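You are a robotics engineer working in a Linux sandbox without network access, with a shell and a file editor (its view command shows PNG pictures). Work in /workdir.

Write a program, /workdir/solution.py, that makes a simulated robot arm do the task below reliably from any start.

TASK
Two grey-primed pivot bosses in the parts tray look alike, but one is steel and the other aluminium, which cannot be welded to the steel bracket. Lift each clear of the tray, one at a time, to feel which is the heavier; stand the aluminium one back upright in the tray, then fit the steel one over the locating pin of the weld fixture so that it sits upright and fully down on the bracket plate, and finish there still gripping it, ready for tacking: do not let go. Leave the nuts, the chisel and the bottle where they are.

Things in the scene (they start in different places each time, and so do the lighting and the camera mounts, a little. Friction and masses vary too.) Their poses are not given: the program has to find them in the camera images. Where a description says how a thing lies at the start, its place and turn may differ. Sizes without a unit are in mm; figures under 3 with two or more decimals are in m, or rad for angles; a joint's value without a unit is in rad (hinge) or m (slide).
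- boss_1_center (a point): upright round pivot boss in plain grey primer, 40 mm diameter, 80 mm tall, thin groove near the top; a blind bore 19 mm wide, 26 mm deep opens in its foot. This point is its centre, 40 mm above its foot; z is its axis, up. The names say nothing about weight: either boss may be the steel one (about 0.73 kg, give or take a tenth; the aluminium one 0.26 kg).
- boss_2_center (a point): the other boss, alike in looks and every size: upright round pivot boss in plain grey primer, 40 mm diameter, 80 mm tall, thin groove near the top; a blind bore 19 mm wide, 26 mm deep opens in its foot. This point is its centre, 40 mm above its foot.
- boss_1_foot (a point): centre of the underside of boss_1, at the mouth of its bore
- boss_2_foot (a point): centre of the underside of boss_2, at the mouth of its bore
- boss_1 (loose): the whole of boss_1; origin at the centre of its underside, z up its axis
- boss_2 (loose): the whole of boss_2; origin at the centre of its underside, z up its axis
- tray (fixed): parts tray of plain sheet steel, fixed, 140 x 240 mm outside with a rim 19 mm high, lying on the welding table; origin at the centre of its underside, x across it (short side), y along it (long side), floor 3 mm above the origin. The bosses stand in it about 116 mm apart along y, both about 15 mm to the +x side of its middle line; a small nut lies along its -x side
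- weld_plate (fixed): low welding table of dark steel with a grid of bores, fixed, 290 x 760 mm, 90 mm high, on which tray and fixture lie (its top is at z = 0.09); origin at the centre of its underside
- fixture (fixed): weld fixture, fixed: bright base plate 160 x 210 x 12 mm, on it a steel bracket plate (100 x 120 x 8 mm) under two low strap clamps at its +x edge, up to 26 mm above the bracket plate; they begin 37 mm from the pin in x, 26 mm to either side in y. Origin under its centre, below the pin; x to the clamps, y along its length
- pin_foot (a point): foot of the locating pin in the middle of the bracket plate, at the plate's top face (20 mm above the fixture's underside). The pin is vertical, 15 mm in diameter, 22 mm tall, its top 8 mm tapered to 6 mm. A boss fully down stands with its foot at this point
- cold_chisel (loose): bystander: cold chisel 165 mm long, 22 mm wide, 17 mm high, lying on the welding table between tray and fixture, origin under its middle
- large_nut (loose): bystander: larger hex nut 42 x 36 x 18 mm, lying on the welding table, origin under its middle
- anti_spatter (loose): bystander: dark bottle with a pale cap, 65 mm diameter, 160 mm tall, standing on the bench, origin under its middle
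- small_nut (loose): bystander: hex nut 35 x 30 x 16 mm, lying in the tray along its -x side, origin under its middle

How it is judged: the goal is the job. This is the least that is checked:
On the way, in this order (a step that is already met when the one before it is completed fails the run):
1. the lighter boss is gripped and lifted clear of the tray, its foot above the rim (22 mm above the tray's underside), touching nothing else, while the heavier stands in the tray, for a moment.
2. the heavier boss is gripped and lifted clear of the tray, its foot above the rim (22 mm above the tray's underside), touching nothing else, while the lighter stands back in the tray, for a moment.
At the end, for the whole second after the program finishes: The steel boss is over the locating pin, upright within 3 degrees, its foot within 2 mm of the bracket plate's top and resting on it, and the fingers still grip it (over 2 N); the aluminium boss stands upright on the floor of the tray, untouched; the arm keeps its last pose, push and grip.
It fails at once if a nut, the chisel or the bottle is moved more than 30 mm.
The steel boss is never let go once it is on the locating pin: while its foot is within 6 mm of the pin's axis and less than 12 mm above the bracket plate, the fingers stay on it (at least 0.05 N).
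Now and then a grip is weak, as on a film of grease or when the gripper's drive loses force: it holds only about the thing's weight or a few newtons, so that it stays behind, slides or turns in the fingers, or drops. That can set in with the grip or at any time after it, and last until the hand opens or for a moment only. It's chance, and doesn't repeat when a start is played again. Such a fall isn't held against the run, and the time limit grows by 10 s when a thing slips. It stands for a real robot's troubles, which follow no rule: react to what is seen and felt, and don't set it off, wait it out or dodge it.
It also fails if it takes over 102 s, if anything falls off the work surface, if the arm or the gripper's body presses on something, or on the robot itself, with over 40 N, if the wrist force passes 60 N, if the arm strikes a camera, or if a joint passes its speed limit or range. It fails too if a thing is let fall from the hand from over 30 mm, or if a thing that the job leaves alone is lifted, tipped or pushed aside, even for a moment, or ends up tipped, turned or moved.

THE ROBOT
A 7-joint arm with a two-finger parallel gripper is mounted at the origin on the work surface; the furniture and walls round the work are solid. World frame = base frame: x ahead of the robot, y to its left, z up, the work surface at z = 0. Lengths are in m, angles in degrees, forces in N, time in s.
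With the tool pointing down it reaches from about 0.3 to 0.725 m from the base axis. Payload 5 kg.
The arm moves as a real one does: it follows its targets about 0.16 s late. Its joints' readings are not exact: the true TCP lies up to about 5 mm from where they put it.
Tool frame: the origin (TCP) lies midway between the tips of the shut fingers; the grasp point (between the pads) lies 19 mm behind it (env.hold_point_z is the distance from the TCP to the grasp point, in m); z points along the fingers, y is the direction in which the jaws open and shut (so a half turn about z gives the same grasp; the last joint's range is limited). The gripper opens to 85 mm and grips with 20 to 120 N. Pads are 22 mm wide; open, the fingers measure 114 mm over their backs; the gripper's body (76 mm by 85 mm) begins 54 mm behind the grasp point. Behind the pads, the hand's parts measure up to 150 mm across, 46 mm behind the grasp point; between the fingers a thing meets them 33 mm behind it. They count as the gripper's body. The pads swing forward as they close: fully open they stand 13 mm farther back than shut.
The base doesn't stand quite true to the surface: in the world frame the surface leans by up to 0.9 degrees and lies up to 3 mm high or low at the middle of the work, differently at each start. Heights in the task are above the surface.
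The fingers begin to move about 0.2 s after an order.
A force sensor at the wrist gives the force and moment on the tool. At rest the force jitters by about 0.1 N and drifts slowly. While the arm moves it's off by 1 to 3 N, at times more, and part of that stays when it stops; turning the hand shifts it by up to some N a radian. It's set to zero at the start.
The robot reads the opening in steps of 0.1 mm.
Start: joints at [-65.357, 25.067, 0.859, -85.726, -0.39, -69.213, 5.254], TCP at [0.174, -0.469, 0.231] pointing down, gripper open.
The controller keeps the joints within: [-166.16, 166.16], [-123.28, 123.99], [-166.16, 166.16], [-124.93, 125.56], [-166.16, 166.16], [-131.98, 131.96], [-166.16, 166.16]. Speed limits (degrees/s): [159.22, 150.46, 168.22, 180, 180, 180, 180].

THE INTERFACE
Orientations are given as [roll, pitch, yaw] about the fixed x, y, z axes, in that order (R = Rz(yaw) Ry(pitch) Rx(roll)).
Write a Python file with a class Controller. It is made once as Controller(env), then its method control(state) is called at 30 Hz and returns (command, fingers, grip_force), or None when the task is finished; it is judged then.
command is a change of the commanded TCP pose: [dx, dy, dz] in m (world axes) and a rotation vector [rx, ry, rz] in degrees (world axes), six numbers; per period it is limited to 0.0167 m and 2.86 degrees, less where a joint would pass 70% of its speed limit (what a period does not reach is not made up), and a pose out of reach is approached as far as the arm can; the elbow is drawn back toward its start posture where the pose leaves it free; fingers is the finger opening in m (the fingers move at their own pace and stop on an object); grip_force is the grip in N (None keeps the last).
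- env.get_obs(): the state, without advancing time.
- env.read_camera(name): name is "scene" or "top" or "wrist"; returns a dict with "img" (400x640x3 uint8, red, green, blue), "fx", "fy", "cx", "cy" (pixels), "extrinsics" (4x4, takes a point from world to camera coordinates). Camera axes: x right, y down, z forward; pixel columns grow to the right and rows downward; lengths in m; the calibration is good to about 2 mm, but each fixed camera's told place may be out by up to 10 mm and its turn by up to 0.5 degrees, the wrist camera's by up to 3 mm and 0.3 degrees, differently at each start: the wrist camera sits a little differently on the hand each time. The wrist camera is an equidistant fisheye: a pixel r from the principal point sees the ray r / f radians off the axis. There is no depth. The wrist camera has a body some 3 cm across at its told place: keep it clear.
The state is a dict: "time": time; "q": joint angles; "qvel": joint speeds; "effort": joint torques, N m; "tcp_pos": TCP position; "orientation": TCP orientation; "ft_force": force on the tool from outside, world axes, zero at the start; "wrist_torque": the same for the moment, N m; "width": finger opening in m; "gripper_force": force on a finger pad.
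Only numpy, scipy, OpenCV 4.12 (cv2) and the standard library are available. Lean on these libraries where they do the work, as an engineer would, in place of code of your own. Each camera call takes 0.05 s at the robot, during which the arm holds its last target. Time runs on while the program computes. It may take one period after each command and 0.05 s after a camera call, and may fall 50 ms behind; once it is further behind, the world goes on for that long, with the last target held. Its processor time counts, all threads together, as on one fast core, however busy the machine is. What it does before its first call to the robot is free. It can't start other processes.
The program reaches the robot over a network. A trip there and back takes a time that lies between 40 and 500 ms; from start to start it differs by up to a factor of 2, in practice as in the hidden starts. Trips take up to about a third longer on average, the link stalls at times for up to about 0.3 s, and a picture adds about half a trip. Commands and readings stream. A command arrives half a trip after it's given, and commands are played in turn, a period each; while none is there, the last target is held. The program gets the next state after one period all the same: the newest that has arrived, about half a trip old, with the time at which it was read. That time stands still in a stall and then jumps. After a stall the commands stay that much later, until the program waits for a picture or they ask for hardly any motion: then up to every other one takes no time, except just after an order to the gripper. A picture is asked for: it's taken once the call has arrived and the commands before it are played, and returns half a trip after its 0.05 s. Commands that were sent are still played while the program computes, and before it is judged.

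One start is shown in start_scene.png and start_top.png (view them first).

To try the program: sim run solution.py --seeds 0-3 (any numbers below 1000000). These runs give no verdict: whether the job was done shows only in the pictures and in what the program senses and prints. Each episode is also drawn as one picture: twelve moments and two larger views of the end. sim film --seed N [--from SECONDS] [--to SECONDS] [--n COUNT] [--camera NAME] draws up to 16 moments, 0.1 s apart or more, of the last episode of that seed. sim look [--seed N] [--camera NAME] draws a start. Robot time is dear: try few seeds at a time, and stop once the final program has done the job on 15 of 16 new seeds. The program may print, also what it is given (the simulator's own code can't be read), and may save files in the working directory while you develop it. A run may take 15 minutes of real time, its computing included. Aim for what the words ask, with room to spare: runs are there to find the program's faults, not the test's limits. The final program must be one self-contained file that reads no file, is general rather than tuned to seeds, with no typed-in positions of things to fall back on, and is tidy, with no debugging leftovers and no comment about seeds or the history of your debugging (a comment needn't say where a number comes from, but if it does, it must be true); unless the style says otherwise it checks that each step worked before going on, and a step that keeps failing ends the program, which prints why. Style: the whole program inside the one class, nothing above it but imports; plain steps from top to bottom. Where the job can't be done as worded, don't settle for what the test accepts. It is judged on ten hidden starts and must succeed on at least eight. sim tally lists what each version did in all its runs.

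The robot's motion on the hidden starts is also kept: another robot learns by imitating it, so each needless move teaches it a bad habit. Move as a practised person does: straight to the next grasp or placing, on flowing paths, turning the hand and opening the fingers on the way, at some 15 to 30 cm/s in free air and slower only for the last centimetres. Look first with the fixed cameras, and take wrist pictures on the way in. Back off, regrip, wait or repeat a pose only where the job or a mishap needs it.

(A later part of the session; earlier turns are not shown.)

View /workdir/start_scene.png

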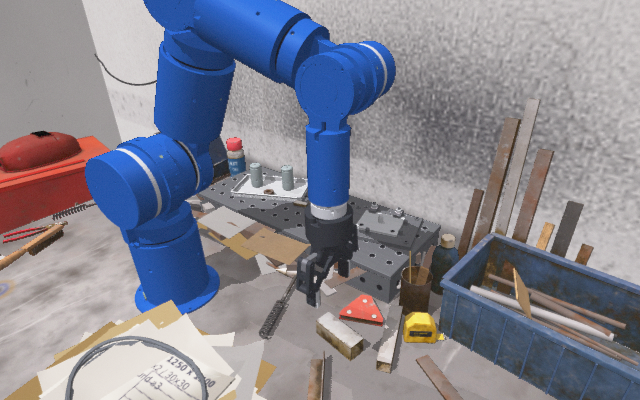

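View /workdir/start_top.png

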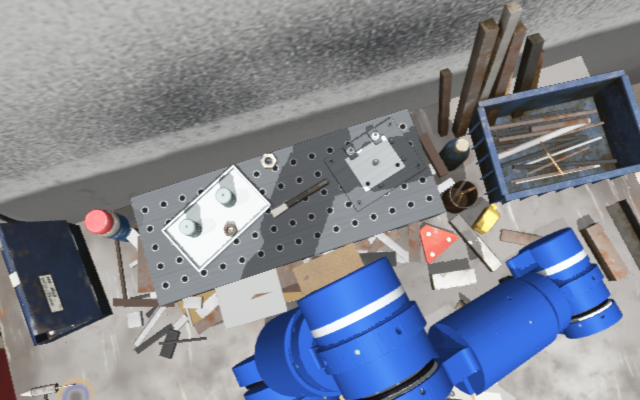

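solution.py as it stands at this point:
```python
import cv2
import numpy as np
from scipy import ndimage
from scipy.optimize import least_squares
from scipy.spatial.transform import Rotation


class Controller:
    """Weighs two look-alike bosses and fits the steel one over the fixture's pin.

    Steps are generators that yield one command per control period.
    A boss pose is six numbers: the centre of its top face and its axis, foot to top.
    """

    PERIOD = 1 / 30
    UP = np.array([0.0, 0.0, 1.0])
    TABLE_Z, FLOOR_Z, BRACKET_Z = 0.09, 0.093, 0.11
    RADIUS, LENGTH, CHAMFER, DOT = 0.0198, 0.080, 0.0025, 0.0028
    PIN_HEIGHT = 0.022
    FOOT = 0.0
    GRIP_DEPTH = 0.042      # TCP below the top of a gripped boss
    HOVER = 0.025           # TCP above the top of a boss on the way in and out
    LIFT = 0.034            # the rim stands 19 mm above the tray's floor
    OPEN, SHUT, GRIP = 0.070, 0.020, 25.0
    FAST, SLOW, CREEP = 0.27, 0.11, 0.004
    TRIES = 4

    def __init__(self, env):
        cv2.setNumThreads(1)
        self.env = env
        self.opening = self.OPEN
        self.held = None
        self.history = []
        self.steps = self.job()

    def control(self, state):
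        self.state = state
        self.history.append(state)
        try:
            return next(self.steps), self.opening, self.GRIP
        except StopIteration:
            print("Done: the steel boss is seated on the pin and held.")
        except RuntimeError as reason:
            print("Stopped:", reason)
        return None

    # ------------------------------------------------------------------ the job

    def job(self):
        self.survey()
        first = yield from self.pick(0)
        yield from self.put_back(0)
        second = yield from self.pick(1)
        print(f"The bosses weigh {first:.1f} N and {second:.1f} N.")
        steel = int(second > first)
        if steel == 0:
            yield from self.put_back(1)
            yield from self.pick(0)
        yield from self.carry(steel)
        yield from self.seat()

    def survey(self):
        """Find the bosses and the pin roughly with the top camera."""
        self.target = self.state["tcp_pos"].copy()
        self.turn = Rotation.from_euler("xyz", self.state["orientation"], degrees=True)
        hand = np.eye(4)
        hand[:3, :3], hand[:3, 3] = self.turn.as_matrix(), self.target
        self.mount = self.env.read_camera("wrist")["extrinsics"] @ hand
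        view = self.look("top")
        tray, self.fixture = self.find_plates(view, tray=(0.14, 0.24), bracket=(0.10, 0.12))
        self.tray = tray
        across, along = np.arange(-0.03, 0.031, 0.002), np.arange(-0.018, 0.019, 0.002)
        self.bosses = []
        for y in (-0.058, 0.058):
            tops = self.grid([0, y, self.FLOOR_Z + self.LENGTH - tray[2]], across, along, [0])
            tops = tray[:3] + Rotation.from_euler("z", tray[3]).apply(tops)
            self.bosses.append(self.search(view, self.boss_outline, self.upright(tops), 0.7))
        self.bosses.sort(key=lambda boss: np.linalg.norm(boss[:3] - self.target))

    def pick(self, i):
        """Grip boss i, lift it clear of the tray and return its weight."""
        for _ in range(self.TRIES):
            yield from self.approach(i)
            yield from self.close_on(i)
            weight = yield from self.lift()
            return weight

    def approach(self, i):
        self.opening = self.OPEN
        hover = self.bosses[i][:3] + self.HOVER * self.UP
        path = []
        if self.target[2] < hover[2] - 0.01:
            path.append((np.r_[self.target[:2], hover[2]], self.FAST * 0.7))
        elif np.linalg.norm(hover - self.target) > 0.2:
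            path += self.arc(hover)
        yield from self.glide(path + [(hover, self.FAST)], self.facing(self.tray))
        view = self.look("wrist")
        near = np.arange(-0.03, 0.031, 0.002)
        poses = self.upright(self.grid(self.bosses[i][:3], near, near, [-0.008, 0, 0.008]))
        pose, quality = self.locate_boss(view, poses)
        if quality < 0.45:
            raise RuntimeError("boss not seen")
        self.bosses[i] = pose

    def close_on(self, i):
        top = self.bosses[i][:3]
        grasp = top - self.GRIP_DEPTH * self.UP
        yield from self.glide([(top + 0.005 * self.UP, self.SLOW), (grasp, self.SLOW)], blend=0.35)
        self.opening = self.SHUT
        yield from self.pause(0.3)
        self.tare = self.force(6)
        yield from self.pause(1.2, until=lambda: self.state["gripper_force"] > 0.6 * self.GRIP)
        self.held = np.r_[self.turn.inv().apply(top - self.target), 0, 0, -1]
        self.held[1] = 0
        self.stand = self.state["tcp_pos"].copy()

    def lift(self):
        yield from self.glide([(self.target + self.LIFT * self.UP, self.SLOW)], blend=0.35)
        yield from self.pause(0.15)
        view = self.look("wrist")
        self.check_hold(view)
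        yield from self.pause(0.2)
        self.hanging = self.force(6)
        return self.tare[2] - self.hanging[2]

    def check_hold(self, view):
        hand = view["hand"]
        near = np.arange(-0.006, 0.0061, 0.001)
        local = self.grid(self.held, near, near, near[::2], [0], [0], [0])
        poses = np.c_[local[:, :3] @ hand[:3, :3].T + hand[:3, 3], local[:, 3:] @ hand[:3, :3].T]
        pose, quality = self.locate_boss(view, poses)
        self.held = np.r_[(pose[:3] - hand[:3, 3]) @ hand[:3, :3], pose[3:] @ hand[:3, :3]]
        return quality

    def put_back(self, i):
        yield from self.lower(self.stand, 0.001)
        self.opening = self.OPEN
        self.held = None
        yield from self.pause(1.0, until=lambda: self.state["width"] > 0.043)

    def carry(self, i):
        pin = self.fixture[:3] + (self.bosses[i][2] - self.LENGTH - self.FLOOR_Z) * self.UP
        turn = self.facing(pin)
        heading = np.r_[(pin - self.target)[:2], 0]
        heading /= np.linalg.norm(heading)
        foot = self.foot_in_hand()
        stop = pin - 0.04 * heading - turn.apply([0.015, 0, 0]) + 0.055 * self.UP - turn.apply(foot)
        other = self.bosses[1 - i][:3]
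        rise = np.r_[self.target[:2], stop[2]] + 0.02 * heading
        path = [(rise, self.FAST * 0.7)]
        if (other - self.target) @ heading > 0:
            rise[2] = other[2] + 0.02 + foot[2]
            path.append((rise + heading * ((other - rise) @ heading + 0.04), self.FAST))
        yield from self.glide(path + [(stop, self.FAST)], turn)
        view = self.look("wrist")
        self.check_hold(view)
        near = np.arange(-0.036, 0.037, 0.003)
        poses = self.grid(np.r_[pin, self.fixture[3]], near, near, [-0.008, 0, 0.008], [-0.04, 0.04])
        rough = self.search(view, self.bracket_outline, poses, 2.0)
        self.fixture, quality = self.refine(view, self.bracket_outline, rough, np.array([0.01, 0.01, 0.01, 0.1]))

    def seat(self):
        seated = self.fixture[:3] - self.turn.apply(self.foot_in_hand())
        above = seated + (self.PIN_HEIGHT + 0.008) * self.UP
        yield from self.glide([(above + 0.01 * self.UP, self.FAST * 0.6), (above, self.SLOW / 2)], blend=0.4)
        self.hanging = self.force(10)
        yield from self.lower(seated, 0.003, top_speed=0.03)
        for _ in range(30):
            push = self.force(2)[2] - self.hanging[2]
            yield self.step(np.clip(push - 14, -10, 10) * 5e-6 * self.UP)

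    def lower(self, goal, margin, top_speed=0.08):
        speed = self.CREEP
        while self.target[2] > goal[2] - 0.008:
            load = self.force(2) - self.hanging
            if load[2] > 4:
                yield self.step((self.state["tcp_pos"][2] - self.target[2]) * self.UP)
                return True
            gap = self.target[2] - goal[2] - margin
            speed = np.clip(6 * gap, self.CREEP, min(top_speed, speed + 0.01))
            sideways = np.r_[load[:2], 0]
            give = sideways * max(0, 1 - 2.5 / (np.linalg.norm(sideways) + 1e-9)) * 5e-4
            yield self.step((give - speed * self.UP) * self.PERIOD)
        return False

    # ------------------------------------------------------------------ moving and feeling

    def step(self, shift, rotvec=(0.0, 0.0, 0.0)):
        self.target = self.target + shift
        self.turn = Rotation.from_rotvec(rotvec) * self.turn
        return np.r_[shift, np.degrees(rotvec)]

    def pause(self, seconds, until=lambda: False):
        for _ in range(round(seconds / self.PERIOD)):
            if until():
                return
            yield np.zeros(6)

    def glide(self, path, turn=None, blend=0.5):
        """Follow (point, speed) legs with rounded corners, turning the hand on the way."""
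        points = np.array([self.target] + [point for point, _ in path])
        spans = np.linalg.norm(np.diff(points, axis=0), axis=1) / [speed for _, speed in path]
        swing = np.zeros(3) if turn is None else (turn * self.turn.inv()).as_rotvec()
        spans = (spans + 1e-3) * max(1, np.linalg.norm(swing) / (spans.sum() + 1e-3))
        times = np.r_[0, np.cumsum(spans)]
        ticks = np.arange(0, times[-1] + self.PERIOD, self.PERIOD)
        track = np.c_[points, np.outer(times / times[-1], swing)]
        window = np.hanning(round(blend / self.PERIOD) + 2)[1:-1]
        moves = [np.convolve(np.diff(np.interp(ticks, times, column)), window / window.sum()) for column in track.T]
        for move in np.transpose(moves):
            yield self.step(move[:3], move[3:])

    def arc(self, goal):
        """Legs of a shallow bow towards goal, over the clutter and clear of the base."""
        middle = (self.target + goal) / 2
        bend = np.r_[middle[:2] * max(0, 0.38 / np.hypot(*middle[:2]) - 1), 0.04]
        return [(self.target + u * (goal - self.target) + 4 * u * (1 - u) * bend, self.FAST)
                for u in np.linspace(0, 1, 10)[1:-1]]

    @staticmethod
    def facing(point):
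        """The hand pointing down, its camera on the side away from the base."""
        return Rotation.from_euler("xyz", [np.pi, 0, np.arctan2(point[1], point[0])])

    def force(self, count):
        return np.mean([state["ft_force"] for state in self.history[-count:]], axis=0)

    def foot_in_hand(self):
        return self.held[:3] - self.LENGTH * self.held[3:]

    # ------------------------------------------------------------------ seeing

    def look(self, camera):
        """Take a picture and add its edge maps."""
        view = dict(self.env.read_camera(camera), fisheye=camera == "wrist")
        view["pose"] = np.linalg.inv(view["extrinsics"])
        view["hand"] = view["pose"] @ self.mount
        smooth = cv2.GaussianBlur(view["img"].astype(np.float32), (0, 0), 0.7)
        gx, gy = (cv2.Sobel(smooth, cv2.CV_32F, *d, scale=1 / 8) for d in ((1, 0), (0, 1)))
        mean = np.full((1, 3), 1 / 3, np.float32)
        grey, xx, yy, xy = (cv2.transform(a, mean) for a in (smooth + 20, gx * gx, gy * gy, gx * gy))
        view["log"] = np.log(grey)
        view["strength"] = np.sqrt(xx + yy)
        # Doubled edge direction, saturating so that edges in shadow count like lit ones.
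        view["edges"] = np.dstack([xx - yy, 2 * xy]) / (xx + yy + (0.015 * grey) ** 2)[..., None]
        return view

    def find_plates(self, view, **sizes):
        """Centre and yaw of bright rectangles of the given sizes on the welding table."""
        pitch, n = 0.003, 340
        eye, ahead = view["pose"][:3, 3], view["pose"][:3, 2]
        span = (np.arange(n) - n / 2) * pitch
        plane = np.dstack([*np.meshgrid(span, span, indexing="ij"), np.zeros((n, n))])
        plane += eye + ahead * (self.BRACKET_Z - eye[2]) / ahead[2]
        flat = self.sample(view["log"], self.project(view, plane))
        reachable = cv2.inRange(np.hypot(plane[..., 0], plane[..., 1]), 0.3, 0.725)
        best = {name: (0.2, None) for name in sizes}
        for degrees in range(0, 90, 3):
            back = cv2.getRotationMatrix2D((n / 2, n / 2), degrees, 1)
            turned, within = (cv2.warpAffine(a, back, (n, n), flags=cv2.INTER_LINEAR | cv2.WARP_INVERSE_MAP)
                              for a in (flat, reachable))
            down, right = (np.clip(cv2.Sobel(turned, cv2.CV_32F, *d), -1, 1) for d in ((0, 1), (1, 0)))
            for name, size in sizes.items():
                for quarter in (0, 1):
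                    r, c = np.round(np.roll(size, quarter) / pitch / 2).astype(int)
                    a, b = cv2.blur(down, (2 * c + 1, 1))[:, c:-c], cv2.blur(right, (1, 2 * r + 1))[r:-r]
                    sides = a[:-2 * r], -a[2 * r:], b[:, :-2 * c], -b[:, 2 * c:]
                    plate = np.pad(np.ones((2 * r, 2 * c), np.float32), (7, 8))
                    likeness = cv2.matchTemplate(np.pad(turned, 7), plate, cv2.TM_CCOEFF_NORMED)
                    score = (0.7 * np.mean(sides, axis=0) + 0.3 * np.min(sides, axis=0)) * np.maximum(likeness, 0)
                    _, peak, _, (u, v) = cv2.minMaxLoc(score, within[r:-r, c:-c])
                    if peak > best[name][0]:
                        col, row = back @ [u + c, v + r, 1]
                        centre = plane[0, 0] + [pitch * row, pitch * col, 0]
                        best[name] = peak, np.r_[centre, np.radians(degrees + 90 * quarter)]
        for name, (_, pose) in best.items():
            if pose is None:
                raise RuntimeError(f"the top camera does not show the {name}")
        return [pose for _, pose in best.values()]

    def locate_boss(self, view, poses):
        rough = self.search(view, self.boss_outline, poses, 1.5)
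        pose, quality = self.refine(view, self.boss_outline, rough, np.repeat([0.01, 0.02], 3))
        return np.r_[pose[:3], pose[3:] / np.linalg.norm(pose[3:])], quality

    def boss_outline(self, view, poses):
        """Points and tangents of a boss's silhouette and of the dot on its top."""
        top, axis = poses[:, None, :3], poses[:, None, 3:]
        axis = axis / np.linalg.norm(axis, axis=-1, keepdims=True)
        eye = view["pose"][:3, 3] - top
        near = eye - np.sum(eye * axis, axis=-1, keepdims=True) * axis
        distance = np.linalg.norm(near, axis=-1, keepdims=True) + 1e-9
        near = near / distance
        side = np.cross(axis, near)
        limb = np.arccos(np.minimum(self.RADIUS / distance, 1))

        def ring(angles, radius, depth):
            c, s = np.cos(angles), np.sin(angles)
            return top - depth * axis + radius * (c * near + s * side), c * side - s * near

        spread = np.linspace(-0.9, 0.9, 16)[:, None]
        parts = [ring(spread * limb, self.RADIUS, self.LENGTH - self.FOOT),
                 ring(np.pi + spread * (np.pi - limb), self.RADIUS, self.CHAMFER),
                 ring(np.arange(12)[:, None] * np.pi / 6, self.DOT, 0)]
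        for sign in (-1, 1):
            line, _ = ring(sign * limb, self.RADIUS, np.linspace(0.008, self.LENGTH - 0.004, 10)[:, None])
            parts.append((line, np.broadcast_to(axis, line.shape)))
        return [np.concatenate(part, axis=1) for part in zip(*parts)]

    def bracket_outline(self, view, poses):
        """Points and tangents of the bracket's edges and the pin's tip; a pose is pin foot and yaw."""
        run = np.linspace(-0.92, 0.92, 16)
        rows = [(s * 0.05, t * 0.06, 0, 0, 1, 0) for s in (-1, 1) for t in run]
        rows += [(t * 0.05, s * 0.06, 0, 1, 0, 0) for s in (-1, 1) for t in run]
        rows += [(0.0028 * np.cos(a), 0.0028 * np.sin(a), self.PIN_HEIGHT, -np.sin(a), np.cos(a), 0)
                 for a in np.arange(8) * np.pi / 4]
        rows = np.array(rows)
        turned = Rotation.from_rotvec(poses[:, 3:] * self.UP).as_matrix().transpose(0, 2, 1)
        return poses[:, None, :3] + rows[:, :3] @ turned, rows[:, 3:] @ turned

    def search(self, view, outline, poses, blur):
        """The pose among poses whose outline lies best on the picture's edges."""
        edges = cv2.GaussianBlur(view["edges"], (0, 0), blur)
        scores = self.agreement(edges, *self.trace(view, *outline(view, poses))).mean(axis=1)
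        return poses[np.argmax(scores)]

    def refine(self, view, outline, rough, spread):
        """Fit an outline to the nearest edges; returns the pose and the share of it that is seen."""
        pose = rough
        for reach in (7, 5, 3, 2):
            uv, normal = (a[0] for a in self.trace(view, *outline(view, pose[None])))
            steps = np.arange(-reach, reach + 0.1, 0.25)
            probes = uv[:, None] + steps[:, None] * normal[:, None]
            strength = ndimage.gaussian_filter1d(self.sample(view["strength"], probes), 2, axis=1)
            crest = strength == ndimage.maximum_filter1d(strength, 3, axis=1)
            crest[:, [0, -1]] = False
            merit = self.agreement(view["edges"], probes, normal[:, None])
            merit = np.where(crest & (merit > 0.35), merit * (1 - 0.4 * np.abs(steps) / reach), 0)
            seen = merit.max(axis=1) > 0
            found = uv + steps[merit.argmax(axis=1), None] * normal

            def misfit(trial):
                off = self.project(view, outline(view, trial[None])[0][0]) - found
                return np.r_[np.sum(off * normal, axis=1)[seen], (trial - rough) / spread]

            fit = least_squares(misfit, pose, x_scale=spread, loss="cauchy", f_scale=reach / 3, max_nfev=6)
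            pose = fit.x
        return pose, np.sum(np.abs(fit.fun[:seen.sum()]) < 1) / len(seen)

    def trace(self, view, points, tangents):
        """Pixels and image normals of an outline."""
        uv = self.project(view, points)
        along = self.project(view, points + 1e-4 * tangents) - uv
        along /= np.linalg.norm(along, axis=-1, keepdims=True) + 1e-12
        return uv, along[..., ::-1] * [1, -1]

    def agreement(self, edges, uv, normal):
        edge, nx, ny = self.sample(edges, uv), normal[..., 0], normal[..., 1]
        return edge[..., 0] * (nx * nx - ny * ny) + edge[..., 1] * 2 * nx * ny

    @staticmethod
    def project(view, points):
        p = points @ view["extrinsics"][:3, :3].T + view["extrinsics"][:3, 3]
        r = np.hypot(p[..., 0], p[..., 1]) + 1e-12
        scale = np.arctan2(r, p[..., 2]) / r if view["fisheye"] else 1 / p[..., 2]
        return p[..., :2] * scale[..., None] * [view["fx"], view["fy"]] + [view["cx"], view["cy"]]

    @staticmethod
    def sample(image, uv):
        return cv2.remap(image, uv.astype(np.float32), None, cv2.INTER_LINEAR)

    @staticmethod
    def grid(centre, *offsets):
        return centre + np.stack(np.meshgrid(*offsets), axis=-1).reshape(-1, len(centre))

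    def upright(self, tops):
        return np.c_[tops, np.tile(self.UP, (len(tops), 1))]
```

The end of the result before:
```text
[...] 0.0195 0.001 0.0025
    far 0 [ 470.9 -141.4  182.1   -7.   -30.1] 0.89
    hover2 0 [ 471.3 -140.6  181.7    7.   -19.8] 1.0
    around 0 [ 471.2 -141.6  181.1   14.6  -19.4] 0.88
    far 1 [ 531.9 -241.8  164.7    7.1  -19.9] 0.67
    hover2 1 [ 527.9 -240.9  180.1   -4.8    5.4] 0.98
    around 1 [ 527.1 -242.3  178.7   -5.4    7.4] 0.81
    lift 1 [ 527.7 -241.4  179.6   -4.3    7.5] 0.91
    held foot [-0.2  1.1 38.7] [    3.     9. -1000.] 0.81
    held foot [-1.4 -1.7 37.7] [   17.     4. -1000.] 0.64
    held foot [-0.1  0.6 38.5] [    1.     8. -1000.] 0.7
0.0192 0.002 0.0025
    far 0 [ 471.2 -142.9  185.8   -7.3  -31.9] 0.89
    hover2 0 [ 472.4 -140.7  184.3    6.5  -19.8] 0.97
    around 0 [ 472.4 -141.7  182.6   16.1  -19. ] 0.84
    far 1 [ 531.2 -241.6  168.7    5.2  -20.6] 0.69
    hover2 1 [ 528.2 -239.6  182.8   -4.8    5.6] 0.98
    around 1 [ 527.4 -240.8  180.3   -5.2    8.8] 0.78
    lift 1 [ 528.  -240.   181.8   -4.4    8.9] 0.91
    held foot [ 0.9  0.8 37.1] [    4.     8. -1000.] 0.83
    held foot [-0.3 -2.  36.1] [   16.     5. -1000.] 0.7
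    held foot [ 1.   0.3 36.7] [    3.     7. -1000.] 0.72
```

```bash
cd /workdir; python3 - <<'E'
s=open('solution.py').read()
a=s.index("    PERIOD = 1 / 30");b=s.index("    def __init__")
s=s[:a]+'''    PERIOD = 1 / 30
    UP = np.array([0.0, 0.0, 1.0])
    TABLE_Z, FLOOR_Z, BRACKET_Z = 0.09, 0.093, 0.11
    RADIUS, LENGTH = 0.0198, 0.080
    TOP_CHAMFER, FOOT_CHAMFER, DOT = 0.003, 0.002, 0.0028
    PIN_HEIGHT = 0.022
    GRIP_DEPTH = 0.042      # TCP below the top of a gripped boss
    HOVER = 0.025           # TCP above the top of a boss on the way in and out
    LIFT = 0.032            # the rim stands 19 mm above the tray's floor
    OPEN, SHUT, GRIP = 0.070, 0.020, 20.0
    FAST, BRISK, SLOW, CREEP = 0.27, 0.18, 0.11, 0.0035
    TRIES = 4

'''+s[b:]
s=s.replace("self.LENGTH - self.FOOT)","self.LENGTH - self.FOOT_CHAMFER)").replace("self.CHAMFER","self.TOP_CHAMFER")
a=s.index("    def job");b=s.index("    # ------------------------------------------------------------------ moving")
s=s[:a]+'''    def job(self):
        self.survey()
        first = yield from self.pick(0)
        yield from self.put_back(0)
        second = yield from self.pick(1)
        print(f"The bosses weigh {first:.1f} N and {second:.1f} N.")
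        if max(first, second) < 1.4 * min(first, second):
            yield from self.put_back(1)
            raise RuntimeError("the weights are too alike to tell steel from aluminium")
        steel = int(second > first)
        if steel == 0:
            yield from self.put_back(1)
            yield from self.pick(0)
        for _ in range(self.TRIES):
            if (yield from self.carry(steel)) and (yield from self.seat(steel)):
                return
            if self.held is None:
                yield from self.pick(steel)
        raise RuntimeError("the steel boss could not be seated on the pin")

    def survey(self):
        """Find the tray, the bosses and the pin roughly with the top camera."""
        self.target = self.state["tcp_pos"].copy()
        self.turn = Rotation.from_euler("xyz", self.state["orientation"], degrees=True)
        hand = np.eye(4)
        hand[:3, :3], hand[:3, 3] = self.turn.as_matrix(), self.target
        self.mount = self.env.read_camera("wrist")["extrinsics"] @ hand
        view = self.look("top")
        tray, self.fixture = self.find_plates(view, tray=(0.14, 0.24), bracket=(0.10, 0.12))
        self.bosses = []
        for y in (-0.058, 0.058):
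            tops = self.grid([0, y, self.FLOOR_Z + self.LENGTH - tray[2]],
                             self.span(0.03, 0.002), self.span(0.018, 0.002), [0])
            tops = tray[:3] + Rotation.from_euler("z", tray[3]).apply(tops)
            self.bosses.append(self.search(view, self.boss_outline, self.upright(tops), 0.7))
        self.bosses.sort(key=lambda boss: np.linalg.norm(boss[:3] - self.target))

    def pick(self, i):
        """Grip boss i and lift it clear with a sound grip; returns its weight."""
        for _ in range(self.TRIES):
            yield from self.approach(i)
            yield from self.close_on(i)
            if self.gripping():
                yield from self.glide([(self.target + self.LIFT * self.UP, self.SLOW)], blend=0.35)
                yield from self.pause(0.15)
                firm = self.check_hold(self.look("wrist"))
                yield from self.pause(0.2)
                self.hanging = self.force(6)
                self.weight = self.tare - self.hanging[2]
                if firm and self.weight > 1.2:
                    return self.weight
            print("The grip did not hold: standing the boss down to grip it again.")
            yield from self.set_down(i, self.stand)
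        raise RuntimeError("a boss keeps slipping out of the grip")

    def approach(self, i):
        """Come over boss i with open fingers and fix its place with the wrist camera."""
        for _ in range(self.TRIES):
            guess = self.bosses[i][:3]
            hover = guess + self.HOVER * self.UP
            yield from self.glide(self.route(hover), self.facing(hover))
            view = self.look("wrist")
            tops = self.grid(guess, self.span(0.03, 0.002), self.span(0.03, 0.002), self.span(0.008, 0.008))
            pose, quality = self.locate_boss(view, self.upright(tops))
            if quality > 0.55 and pose[5] > np.cos(np.radians(8)):
                self.bosses[i] = pose
                return
            yield from self.find_again(i)
        raise RuntimeError("the wrist camera does not show the boss standing upright")

    def find_again(self, i):
        """Look from higher up for a boss that is not where it was expected."""
        guess = np.r_[self.bosses[i][:2], self.TABLE_Z + self.LENGTH + 0.008]
        yield from self.glide(self.route(guess + 0.08 * self.UP), self.facing(guess))
        view = self.look("wrist")
        tops = self.grid(guess, self.span(0.12, 0.003), self.span(0.12, 0.003), self.span(0.01, 0.01))
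        tops = tops[np.linalg.norm(tops - self.bosses[1 - i][:3], axis=1) > 0.035]
        pose, quality = self.locate_boss(view, self.upright(tops))
        if quality < 0.55:
            raise RuntimeError("a boss has fallen over or is out of sight")
        self.bosses[i] = pose

    def close_on(self, i):
        """Go down round boss i and shut the fingers, taring the force sensor on the way."""
        top = self.bosses[i][:3]
        yield from self.glide([(top + 0.005 * self.UP, self.SLOW),
                               (top - self.GRIP_DEPTH * self.UP, self.SLOW)], blend=0.35)
        self.opening = self.SHUT
        yield from self.pause(0.3)
        self.tare = self.force(6)[2]
        yield from self.pause(1.5, until=lambda: self.state["gripper_force"] > 0.6 * self.GRIP)
        self.held = np.array([0, 0, -self.GRIP_DEPTH, 0, 0, -1])
        self.hanging = self.force(1)
        self.stand = self.state["tcp_pos"] - (self.LENGTH - self.GRIP_DEPTH) * self.UP

    def put_back(self, i):
        """Stand boss i back where it was lifted from, and look at it if that did not feel right."""
        grip_place = self.stand + (self.LENGTH - self.GRIP_DEPTH) * self.UP
        touched = yield from self.lower(grip_place, 0.0005)
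        as_expected = touched and abs(self.target[2] - grip_place[2]) < 0.004
        yield from self.release()
        if not as_expected:
            yield from self.approach(i)

    def set_down(self, i, spot):
        """Stand a boss that has shifted in the fingers upright with its foot at spot."""
        if self.gripping():
            tilt, _ = Rotation.align_vectors(self.UP, self.turn.apply(self.held[3:]))
            turn = tilt * self.turn
            goal = spot - turn.apply(self.foot_in_hand())
            if self.target[2] - goal[2] > 0.002 or tilt.magnitude() > 0.05:
                above = np.r_[goal[:2], max(self.target[2], goal[2] + 0.006)]
                yield from self.glide([(above, self.SLOW)], turn)
                yield from self.lower(goal, 0.003, top_speed=0.04)
        self.bosses[i] = np.r_[spot + self.LENGTH * self.UP, self.UP]
        yield from self.release()

    def release(self):
        self.opening, self.held = self.OPEN, None
        yield from self.pause(1.5, until=lambda: self.state["width"] > 0.043)

    def carry(self, i):
        """Bring boss i to just short of the pin, where one picture shows both; False on a mishap."""
        pin = self.fixture[:3]
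        turn = self.facing(pin)
        foot = turn.apply(self.foot_in_hand())
        heading = np.r_[(pin - self.target)[:2], 0]
        distance = np.linalg.norm(heading)
        heading = heading / distance if distance > 0.025 else turn.apply([1, 0, 0])
        stop = pin - 0.04 * heading - turn.apply([0.015, 0, 0]) + 0.058 * self.UP - foot
        rise = np.r_[self.target[:2], stop[2]] + heading * min(0.02, distance / 10)
        path = [(rise, self.BRISK)]
        other = self.bosses[1 - i][:3]
        ahead = (other - self.target) @ heading
        if 0 < ahead < distance:
            rise[2] = other[2] + 0.022 - foot[2]
            path.append((rise + heading * (ahead + 0.02), self.FAST))
        yield from self.glide(path + [(stop, self.FAST)], turn)
        view = self.look("wrist")
        firm = self.check_hold(view)
        if not self.gripping():
            print("The boss was dropped on the way: looking for it.")
            self.bosses[i][:3] = next(s["tcp_pos"] for s in reversed(self.history) if s["width"] > 0.037)
            yield from self.release()
            yield from self.find_again(i)
            return False
        self.locate_pin(view)
        if not firm:
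            print("The boss has shifted in the fingers: standing it beside the pin to grip it again.")
            yield from self.set_down(i, self.beside_pin())
        return firm

    def beside_pin(self):
        """The nearer of the two free spots on the bracket plate."""
        along = Rotation.from_euler("z", self.fixture[3]).apply([0, 0.038, 0])
        return self.fixture[:3] + along * np.copysign(1, along @ (self.target - self.fixture[:3]))

    def seat(self, i):
        """Lower the boss over the pin, giving way sideways, and press it on the plate."""
        seated = self.fixture[:3] - self.turn.apply(self.foot_in_hand())
        above = seated + (self.PIN_HEIGHT + 0.006) * self.UP
        yield from self.glide([(above + 0.012 * self.UP, self.BRISK), (above, self.SLOW / 2)], blend=0.4)
        self.hanging = np.r_[self.force(15)[:2], self.force(15)[2]]
        yield from self.lower(seated, 0.002, top_speed=0.03)
        for _ in range(self.TRIES):
            if self.gripping():
                yield from self.press()
            view = self.look("wrist")
            self.check_hold(view)
            if not self.gripping():
                break
            foot = view["hand"][:3, :3] @ self.foot_in_hand() + view["hand"][:3, 3] - self.fixture[:3]
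            on_pin = np.hypot(*foot[:2]) < 0.007 and foot[2] < 0.015
            if on_pin and foot[2] < 0.002 and self.turn.apply(self.held[3:])[2] > np.cos(np.radians(3)):
                return True
            if not on_pin:
                print("The boss missed the pin: lifting it off to line it up again.")
                yield from self.glide([(self.target + (0.035 - foot[2]) * self.UP, self.SLOW)])
                return False
            tilt, _ = Rotation.align_vectors(self.UP, self.turn.apply(self.held[3:]))
            seated = self.fixture[:3] - (tilt * self.turn).apply(self.foot_in_hand())
            yield from self.glide([(np.r_[seated[:2], self.target[2] + 0.001], self.SLOW / 5)], tilt * self.turn)
            yield from self.lower(seated, 0.002, top_speed=0.02)
        else:
            raise RuntimeError("the boss sticks on the pin")
        print("The boss was dropped over the fixture: looking for it.")
        self.bosses[i][:3] = self.fixture[:3]
        yield from self.release()
        yield from self.find_again(i)
        return False

    def lower(self, goal, margin, top_speed=0.07):
        """Go down towards the TCP place goal, creeping from margin above it; True once the boss rests."""
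        speed = self.CREEP
        while self.target[2] > goal[2] - 0.007 and self.gripping():
            load = self.force(2) - self.hanging
            if load[2] > 4:
                yield self.step(max(0, self.state["tcp_pos"][2] - 0.0003 - self.target[2]) * self.UP)
                return True
            if self.state["time"] == self.history[-3]["time"]:
                yield np.zeros(6)
                continue
            speed = np.clip(6 * (self.target[2] - goal[2] - margin), self.CREEP, min(top_speed, speed + 0.01))
            sideways = np.r_[load[:2], 0]
            give = 5e-4 * sideways * max(0, 1 - 2 / (np.linalg.norm(sideways) + 1e-9))
            yield self.step((give - speed * self.UP) * self.PERIOD)
        return False

    def press(self):
        """Settle on a light, steady push."""
        steady = 0
        for _ in range(90):
            push = self.force(3)[2] - self.hanging[2] - self.weight
            rise = 0.0015 * (int(push > 28) - int(push < 1))
            steady = 0 if rise else steady + 1
            if steady > 12:
                return
            yield self.step(rise * self.PERIOD * self.UP)

'''+s[b:]
s=s.replace('''        for move in np.transpose(moves):
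            yield self.step(move[:3], move[3:])
''','''        pace = 1.0
        for move in np.transpose(moves):
            if self.held is not None and not self.gripping():
                pace -= 0.15
                if pace < 0:
                    return
            yield self.step(pace * move[:3], pace * move[3:])
''').replace('''turning the hand on the way."""''','''turning on the way; brake if the boss drops."""''')
a=s.index("    def arc");b=s.index("    @staticmethod\n    def facing")
s=s[:a]+'''    def route(self, goal):
        """Legs to goal: up out of a grip first, or on a long way a shallow bow clear of clutter and base."""
        legs = []
        if self.target[2] < goal[2] - 0.01:
            legs = [(np.r_[self.target[:2], goal[2]], self.BRISK)]
        elif np.linalg.norm(goal - self.target) > 0.2:
            middle = (self.target + goal)[:2] / 2
            bow = np.r_[middle * max(0, 0.38 / np.linalg.norm(middle) - 1), 0.04]
            legs = [(self.target + u * (goal - self.target) + 4 * u * (1 - u) * bow, self.FAST)
                    for u in np.linspace(0, 1, 10)[1:-1]]
        return legs + [(goal, self.FAST)]

'''+s[b:]
s=s.replace('''    def foot_in_hand''','''    def gripping(self):
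        return 0.034 < self.state["width"] < 0.046

    def foot_in_hand''')
s=s.replace('''    def locate_boss''','''    def check_hold(self, view):
        """Measure the boss's pose in the hand; True if it has not slid or turned in the fingers."""
        before, hand = self.held, view["hand"]
        close = self.span(0.005, 0.001)
        unmoved = self.grid(before, close, close, close[1::2], [0], [0], [0])
        shift, slide, tilt = self.grid([0, 0, 0], self.span(0.006, 0.003), np.arange(-0.048, 0.001, 0.002),
                                       self.span(0.6, 0.03)).T
        axes = np.c_[np.sin(tilt), 0 * tilt, -np.cos(tilt)]
        pivots = np.c_[before[0] + shift, before[1] + 0 * shift, -self.env.hold_point_z + 0 * shift]
        moved = np.c_[pivots - axes * (slide + self.env.hold_point_z)[:, None], axes]
        best = 0.35
        for poses in (unmoved, moved):
            poses = np.c_[poses[:, :3] @ hand[:3, :3].T + hand[:3, 3], poses[:, 3:] @ hand[:3, :3].T]
            pose, quality = self.locate_boss(view, poses)
            if quality > best:
                best = quality
                self.held = np.r_[(pose[:3] - hand[:3, 3]) @ hand[:3, :3], pose[3:] @ hand[:3, :3]]
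            if best > 0.6:
                break
        in_place = abs(self.held[2] - before[2]) < 0.005 and abs(self.held[3]) < 0.04
        return best > 0.35 and in_place and self.gripping() and self.state["gripper_force"] > self.GRIP / 2

    def locate_pin(self, view):
        near = self.span(0.036, 0.003)
        poses = self.grid(self.fixture, near, near, self.span(0.008, 0.008), [-0.03, 0.03])
        rough = self.search(view, self.bracket_outline, poses, 2.0)
        self.fixture, quality = self.refine(view, self.bracket_outline, rough, np.array([0.01, 0.01, 0.01, 0.1]))
        if quality < 0.35:
            raise RuntimeError("the wrist camera does not show the bracket plate")

    def locate_boss''')
s=s.replace('''    @staticmethod
    def grid''','''    @staticmethod
    def span(half, pitch):
        return np.linspace(-half, half, round(2 * half / pitch) + 1)

    @staticmethod
    def grid''')
s=s.replace('''        span = (np.arange(n) - n / 2) * pitch
        plane = np.dstack([*np.meshgrid(span, span, ''','''        ticks = (np.arange(n) - n / 2) * pitch
        plane = np.dstack([*np.meshgrid(ticks, ticks, ''')
s=s.replace("np.r_[self.force(15)[:2], self.force(15)[2]]","self.force(15)")
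open('solution.py','w').write(s)
E
cat solution.py wrap.txt > dev.py; sim run dev.py --seeds 3-8
```

```text
seed 3: ran (22.05 s, 0.61 s of it while the program computed)
  peaks (forces smoothed over 0.04 s; joint_speed as a share of its limit): {'wrist_N': 25.5, 'joint_speed': 0.22}
  printed:
      3.4 boss [ 0.5479 -0.2147  0.1758 -0.0163 -0.0118  0.9998] q 0.95
      6.3 boss [ 0.5501 -0.2166  0.209  -0.0144 -0.0068  0.9999] q 0.86
         held [ 0.0018  0.0008 -0.0422 -0.0061  0.0114 -0.9999] True
      8.7 lower True [ 1.5872 -0.6692  0.115 ] lat 1.1
      10.5 boss [ 0.4884 -0.1098  0.1753 -0.0116 -0.0125  0.9998] q 0.97
      13.4 boss [ 0.4893 -0.1112  0.2077 -0.0143 -0.0051  0.9999] q 0.83
         held [ 0.0003  0.0007 -0.0413 -0.0075  0.008  -0.9999] True
    The bosses weigh 2.1 N and 7.4 N.
      15.9 boss [ 0.3572  0.17    0.2496 -0.0051 -0.0143  0.9999] q 0.83
         held [ 0.0003  0.0008 -0.0411 -0.0096  0.0082 -0.9999] True
      15.9 brac [0.3572 0.2282 0.111  0.7271] q 0.71
      19.7 lower True [-0.1715 -0.5101  0.4299] lat 2.3
      20.1 boss [ 0.3574  0.2272  0.1918  0.0005 -0.007   0.9999] q 0.88
         held [ 0.0005  0.0007 -0.0413 -0.0009  0.0062 -1.    ] True
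    Done: the steel boss is seated on the pin and held.
    d/run_1799215895906.pkl
seed 4: ran (39.66 s, 0.45 s of it while the program computed)
  peaks (forces smoothed over 0.04 s; joint_speed as a share of its limit): {'wrist_N': 57.35, 'joint_speed': 0.2}
  printed:
      4.0 boss [ 0.4426  0.1657  0.1769  0.0155 -0.0008  0.9999] q 0.92
      7.0 boss [0.445  0.1658 0.2093 0.0087 0.0011 0.9999] q 0.80
         held [ 0.0013  0.0005 -0.0412  0.0143  0.0019 -0.9999] True
      9.1 lower True [-0.6381 -0.0486 -0.1794] lat 2.2
      10.9 boss [0.392  0.2699 0.1775 0.0199 0.0015 0.9999] q 0.94
      13.5 boss [0.3935 0.27   0.209  0.009  0.0039 0.9999] q 0.78
         held [ 0.0007  0.0004 -0.0404  0.0149  0.0017 -0.9999] True
    The bosses weigh 7.2 N and 2.6 N.
      15.8 lower True [0.9131 0.6921 0.0625] lat 1.3
      17.6 boss [ 0.4431  0.1656  0.1767  0.013  -0.0034  0.9999] q 0.94
      20.3 boss [ 0.4436  0.1651  0.2093  0.0095 -0.0013  0.9999] q 0.84
         held [-0.      0.0006 -0.0417  0.0133  0.0035 -0.9999] True
      22.8 boss [ 0.4935 -0.1646  0.254  -0.0009 -0.002   1.    ] q 0.77
         held [-0.0001  0.0006 -0.0414  0.0118  0.0057 -0.9999] True
      22.8 brac [ 0.5326 -0.2049  0.1119  0.4718] q 0.81
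      25.8 lower True [-0.0679 -0.3071  1.5402] lat 6.3
      27.8 boss [ 0.5335 -0.2058  0.194   0.014  -0.0063  0.9999] q 0.83
         held [-0.0002  0.0004 -0.0425  0.0124  0.0013 -0.9999] True
      28.8 lower True [ 0.2786 -0.7861  2.1371] lat 5.3
      31.8 boss [ 0.5329 -0.2053  0.1946  0.006  -0.001   1.    ] q 0.83
         held [ 0.      0.0004 -0.0423  0.0203  0.0001 -0.9998] True
      32.8 lower True [ 0.4638 -0.5443  2.0525] lat 3.1
      33.2 boss [ 0.5334 -0.2055  0.1941  0.0106 -0.0026  0.9999] q 0.81
         held [ 0.0004  0.0004 -0.0424  0.0316 -0.0003 -0.9995] True
      34.1 lower True [ 0.3013 -0.4982  2.2085] lat 3.7
      37.1 boss [ 0.5337 -0.205   0.1944  0.0107 -0.0012  0.9999] q 0.83
         held [ 0.0008  0.0003 -0.0426  0.0456 -0.0037 -0.999 ] False
      38.1 lower True [ 0.9988 -0.4893  2.2375] lat 11.2
    Stopped: the boss sticks on the pin
    d/run_1799215949367.pkl
seed 5: ran (20.83 s, 0.45 s of it while the program computed)
  peaks (forces smoothed over 0.04 s; joint_speed as a share of its limit): {'wrist_N': 33.59, 'joint_speed': 0.23}
  printed:
      3.6 boss [ 0.583  -0.1613  0.1712 -0.0025 -0.0199  0.9999] q 0.89
      6.3 boss [ 0.5854 -0.1638  0.2057  0.0009 -0.0108  0.9999] q 0.80
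         held [ 0.0021  0.0015 -0.0436  0.0084  0.0099 -0.9999] True
      8.5 lower True [ 1.7171 -0.3868  0.1372] lat 1.1
      10.3 boss [ 0.5164 -0.0675  0.1722 -0.0015 -0.0183  0.9999] q 1.00
      13.0 boss [ 0.5177 -0.0694  0.2056 -0.0007 -0.0093  0.9999] q 0.78
         held [ 0.0006  0.0016 -0.0424  0.0056  0.0086 -0.9999] True
    The bosses weigh 2.4 N and 7.3 N.
      15.3 boss [ 0.4104  0.1864  0.2514  0.0047 -0.0064  1.    ] q 0.67
         held [ 0.0007  0.0016 -0.0424  0.0048  0.0072 -1.    ] True
      15.3 brac [0.4126 0.2379 0.1139 0.7198] q 0.85
      18.3 lower True [-0.381  -0.7904  2.3509] lat 1.9
      19.1 boss [ 0.4119  0.2362  0.1937 -0.0053 -0.0053  0.9999] q 0.70
         held [-0.0004  0.0015 -0.0399 -0.0042  0.0023 -1.    ] True
    Done: the steel boss is seated on the pin and held.
    d/run_1799215895784.pkl
seed 6: ran (22.22 s, 0.46 s of it while the program computed)
  peaks (forces smoothed over 0.04 s; joint_speed as a share of its limit): {'wrist_N': 31.02, 'joint_speed': 0.2}
  printed:
      3.4 boss [ 0.5342 -0.1674  0.1792  0.0127 -0.0103  0.9998] q 0.95
      6.1 boss [ 0.5359 -0.17    0.2121  0.0046 -0.0076  0.9999] q 0.83
         held [ 0.0017  0.0017 -0.0418  0.011   0.0056 -0.9999] True
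      8.5 lower True [ 1.8426 -0.4261 -0.0279] lat 1.3
      10.3 boss [ 0.4729 -0.0662  0.18    0.0162 -0.0106  0.9998] q 0.98
      13.1 boss [ 0.4735 -0.0683  0.2118  0.0058 -0.0068  0.9999] q 0.83
         held [ 0.0001  0.0017 -0.0408  0.012   0.0055 -0.9999] True
    The bosses weigh 2.1 N and 7.4 N.
      15.5 boss [0.3849 0.1883 0.2484 0.0192 0.0075 0.9998] q 0.70
         held [ 0.0002  0.0016 -0.041   0.0129  0.0032 -0.9999] True
      15.5 brac [0.3927 0.2456 0.1188 0.5246] q 0.76
      19.8 lower True [-0.0083 -0.526  -0.2242] lat 1.9
      20.1 boss [0.3943 0.2453 0.1975 0.0216 0.0037 0.9998] q 0.80
         held [-0.0001  0.002  -0.0399  0.0238  0.0081 -0.9997] True
    Done: the steel boss is seated on the pin and held.
    d/run_1799215899972.pkl
seed 7: ran (22.81 s, 0.33 s of it while the program computed)
  peaks (forces smoothed over 0.04 s; joint_speed as a share of its limit): {'wrist_N': 59.97, 'joint_speed': 0.2}
  printed:
      4.1 boss [ 0.4244  0.2186  0.1809 -0.0001 -0.0129  0.9999] q 0.98
      6.8 boss [ 0.4267  0.2198  0.2141 -0.0082 -0.012   0.9999] q 0.88
         held [ 0.0017 -0.0003 -0.0419 -0.007   0.0068 -1.    ] True
      8.8 lower True [-0.5091 -0.3768 -0.2361] lat 1.5
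      10.5 boss [ 0.3654  0.3234  0.1822 -0.0002 -0.0121  0.9999] q 0.98
      13.2 boss [ 0.3674  0.3253  0.2159 -0.0057 -0.0133  0.9999] q 0.88
         held [ 0.0019 -0.0004 -0.0423 -0.0073  0.0059 -1.    ] True
    The bosses weigh 2.1 N and 7.9 N.
      16.4 boss [ 0.5006 -0.0933  0.2524 -0.0127  0.0016  0.9999] q 0.88
         held [ 0.002  -0.0004 -0.0425 -0.0067  0.0045 -1.    ] True
      16.4 brac [ 0.534  -0.1266  0.1131  0.6295] q 0.72
      19.1 lower True [ 0.3074 -0.5956  2.3397] lat 2.2
      21.1 boss [ 0.5336 -0.1281  0.1949 -0.0014 -0.014   0.9999] q 0.86
         held [ 0.0017 -0.     -0.0425  0.0003  0.0153 -0.9999] True
    Done: the steel boss is seated on the pin and held.
    d/run_1799215965042.pkl
seed 8: ran (24.32 s, 0.37 s of it while the program computed)
  peaks (forces smoothed over 0.04 s; joint_speed as a share of its limit): {'wrist_N': 35.93, 'joint_speed': 0.22}
  printed:
      4.2 boss [ 0.4412  0.1797  0.1755  0.0084 -0.0013  0.9999] q 0.98
      7.3 boss [0.4427 0.1805 0.2082 0.0014 0.002  1.    ] q 0.91
         held [ 0.0009 -0.0004 -0.0415  0.0074 -0.0017 -1.    ] True
      9.6 lower True [-0.6566 -0.0556 -0.1798] lat 1.2
      11.4 boss [ 0.3713  0.2641  0.176   0.0097 -0.0007  0.9999] q 1.00
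      14.3 boss [ 0.3721  0.2646  0.2075  0.0032 -0.0033  1.    ] q 0.89
         held [ 0.0003 -0.0002 -0.0404  0.0061  0.0041 -1.    ] True
    The bosses weigh 2.3 N and 6.4 N.
      17.4 boss [ 0.4483 -0.1447  0.2521 -0.0018  0.0042  1.    ] q 0.86
         held [ 0.0003 -0.0003 -0.0405  0.004  -0.0001 -1.    ] True
      17.4 brac [ 0.4781 -0.1771  0.1125  0.544 ] q 0.72
      20.8 lower True [-0.353  -0.2595 -0.0671] lat 4.7
      22.3 boss [ 0.4781 -0.1777  0.1924  0.0048 -0.0043  1.    ] q 0.83
         held [ 0.0002 -0.0002 -0.0404  0.0034  0.0032 -1.    ] True
    Done: the steel boss is seated on the pin and held.
    d/run_1799215976208.pkl
seed 3 drawn, picture: /workdir/pics/film_13_3.png
seed 4 drawn, picture: /workdir/pics/film_13_4.png
seed 5 drawn, picture: /workdir/pics/film_13_5.png
seed 6 drawn, picture: /workdir/pics/film_13_6.png
seed 7 drawn, picture: /workdir/pics/film_13_7.png
seed 8 drawn, picture: /workdir/pics/film_13_8.png
6 run
```

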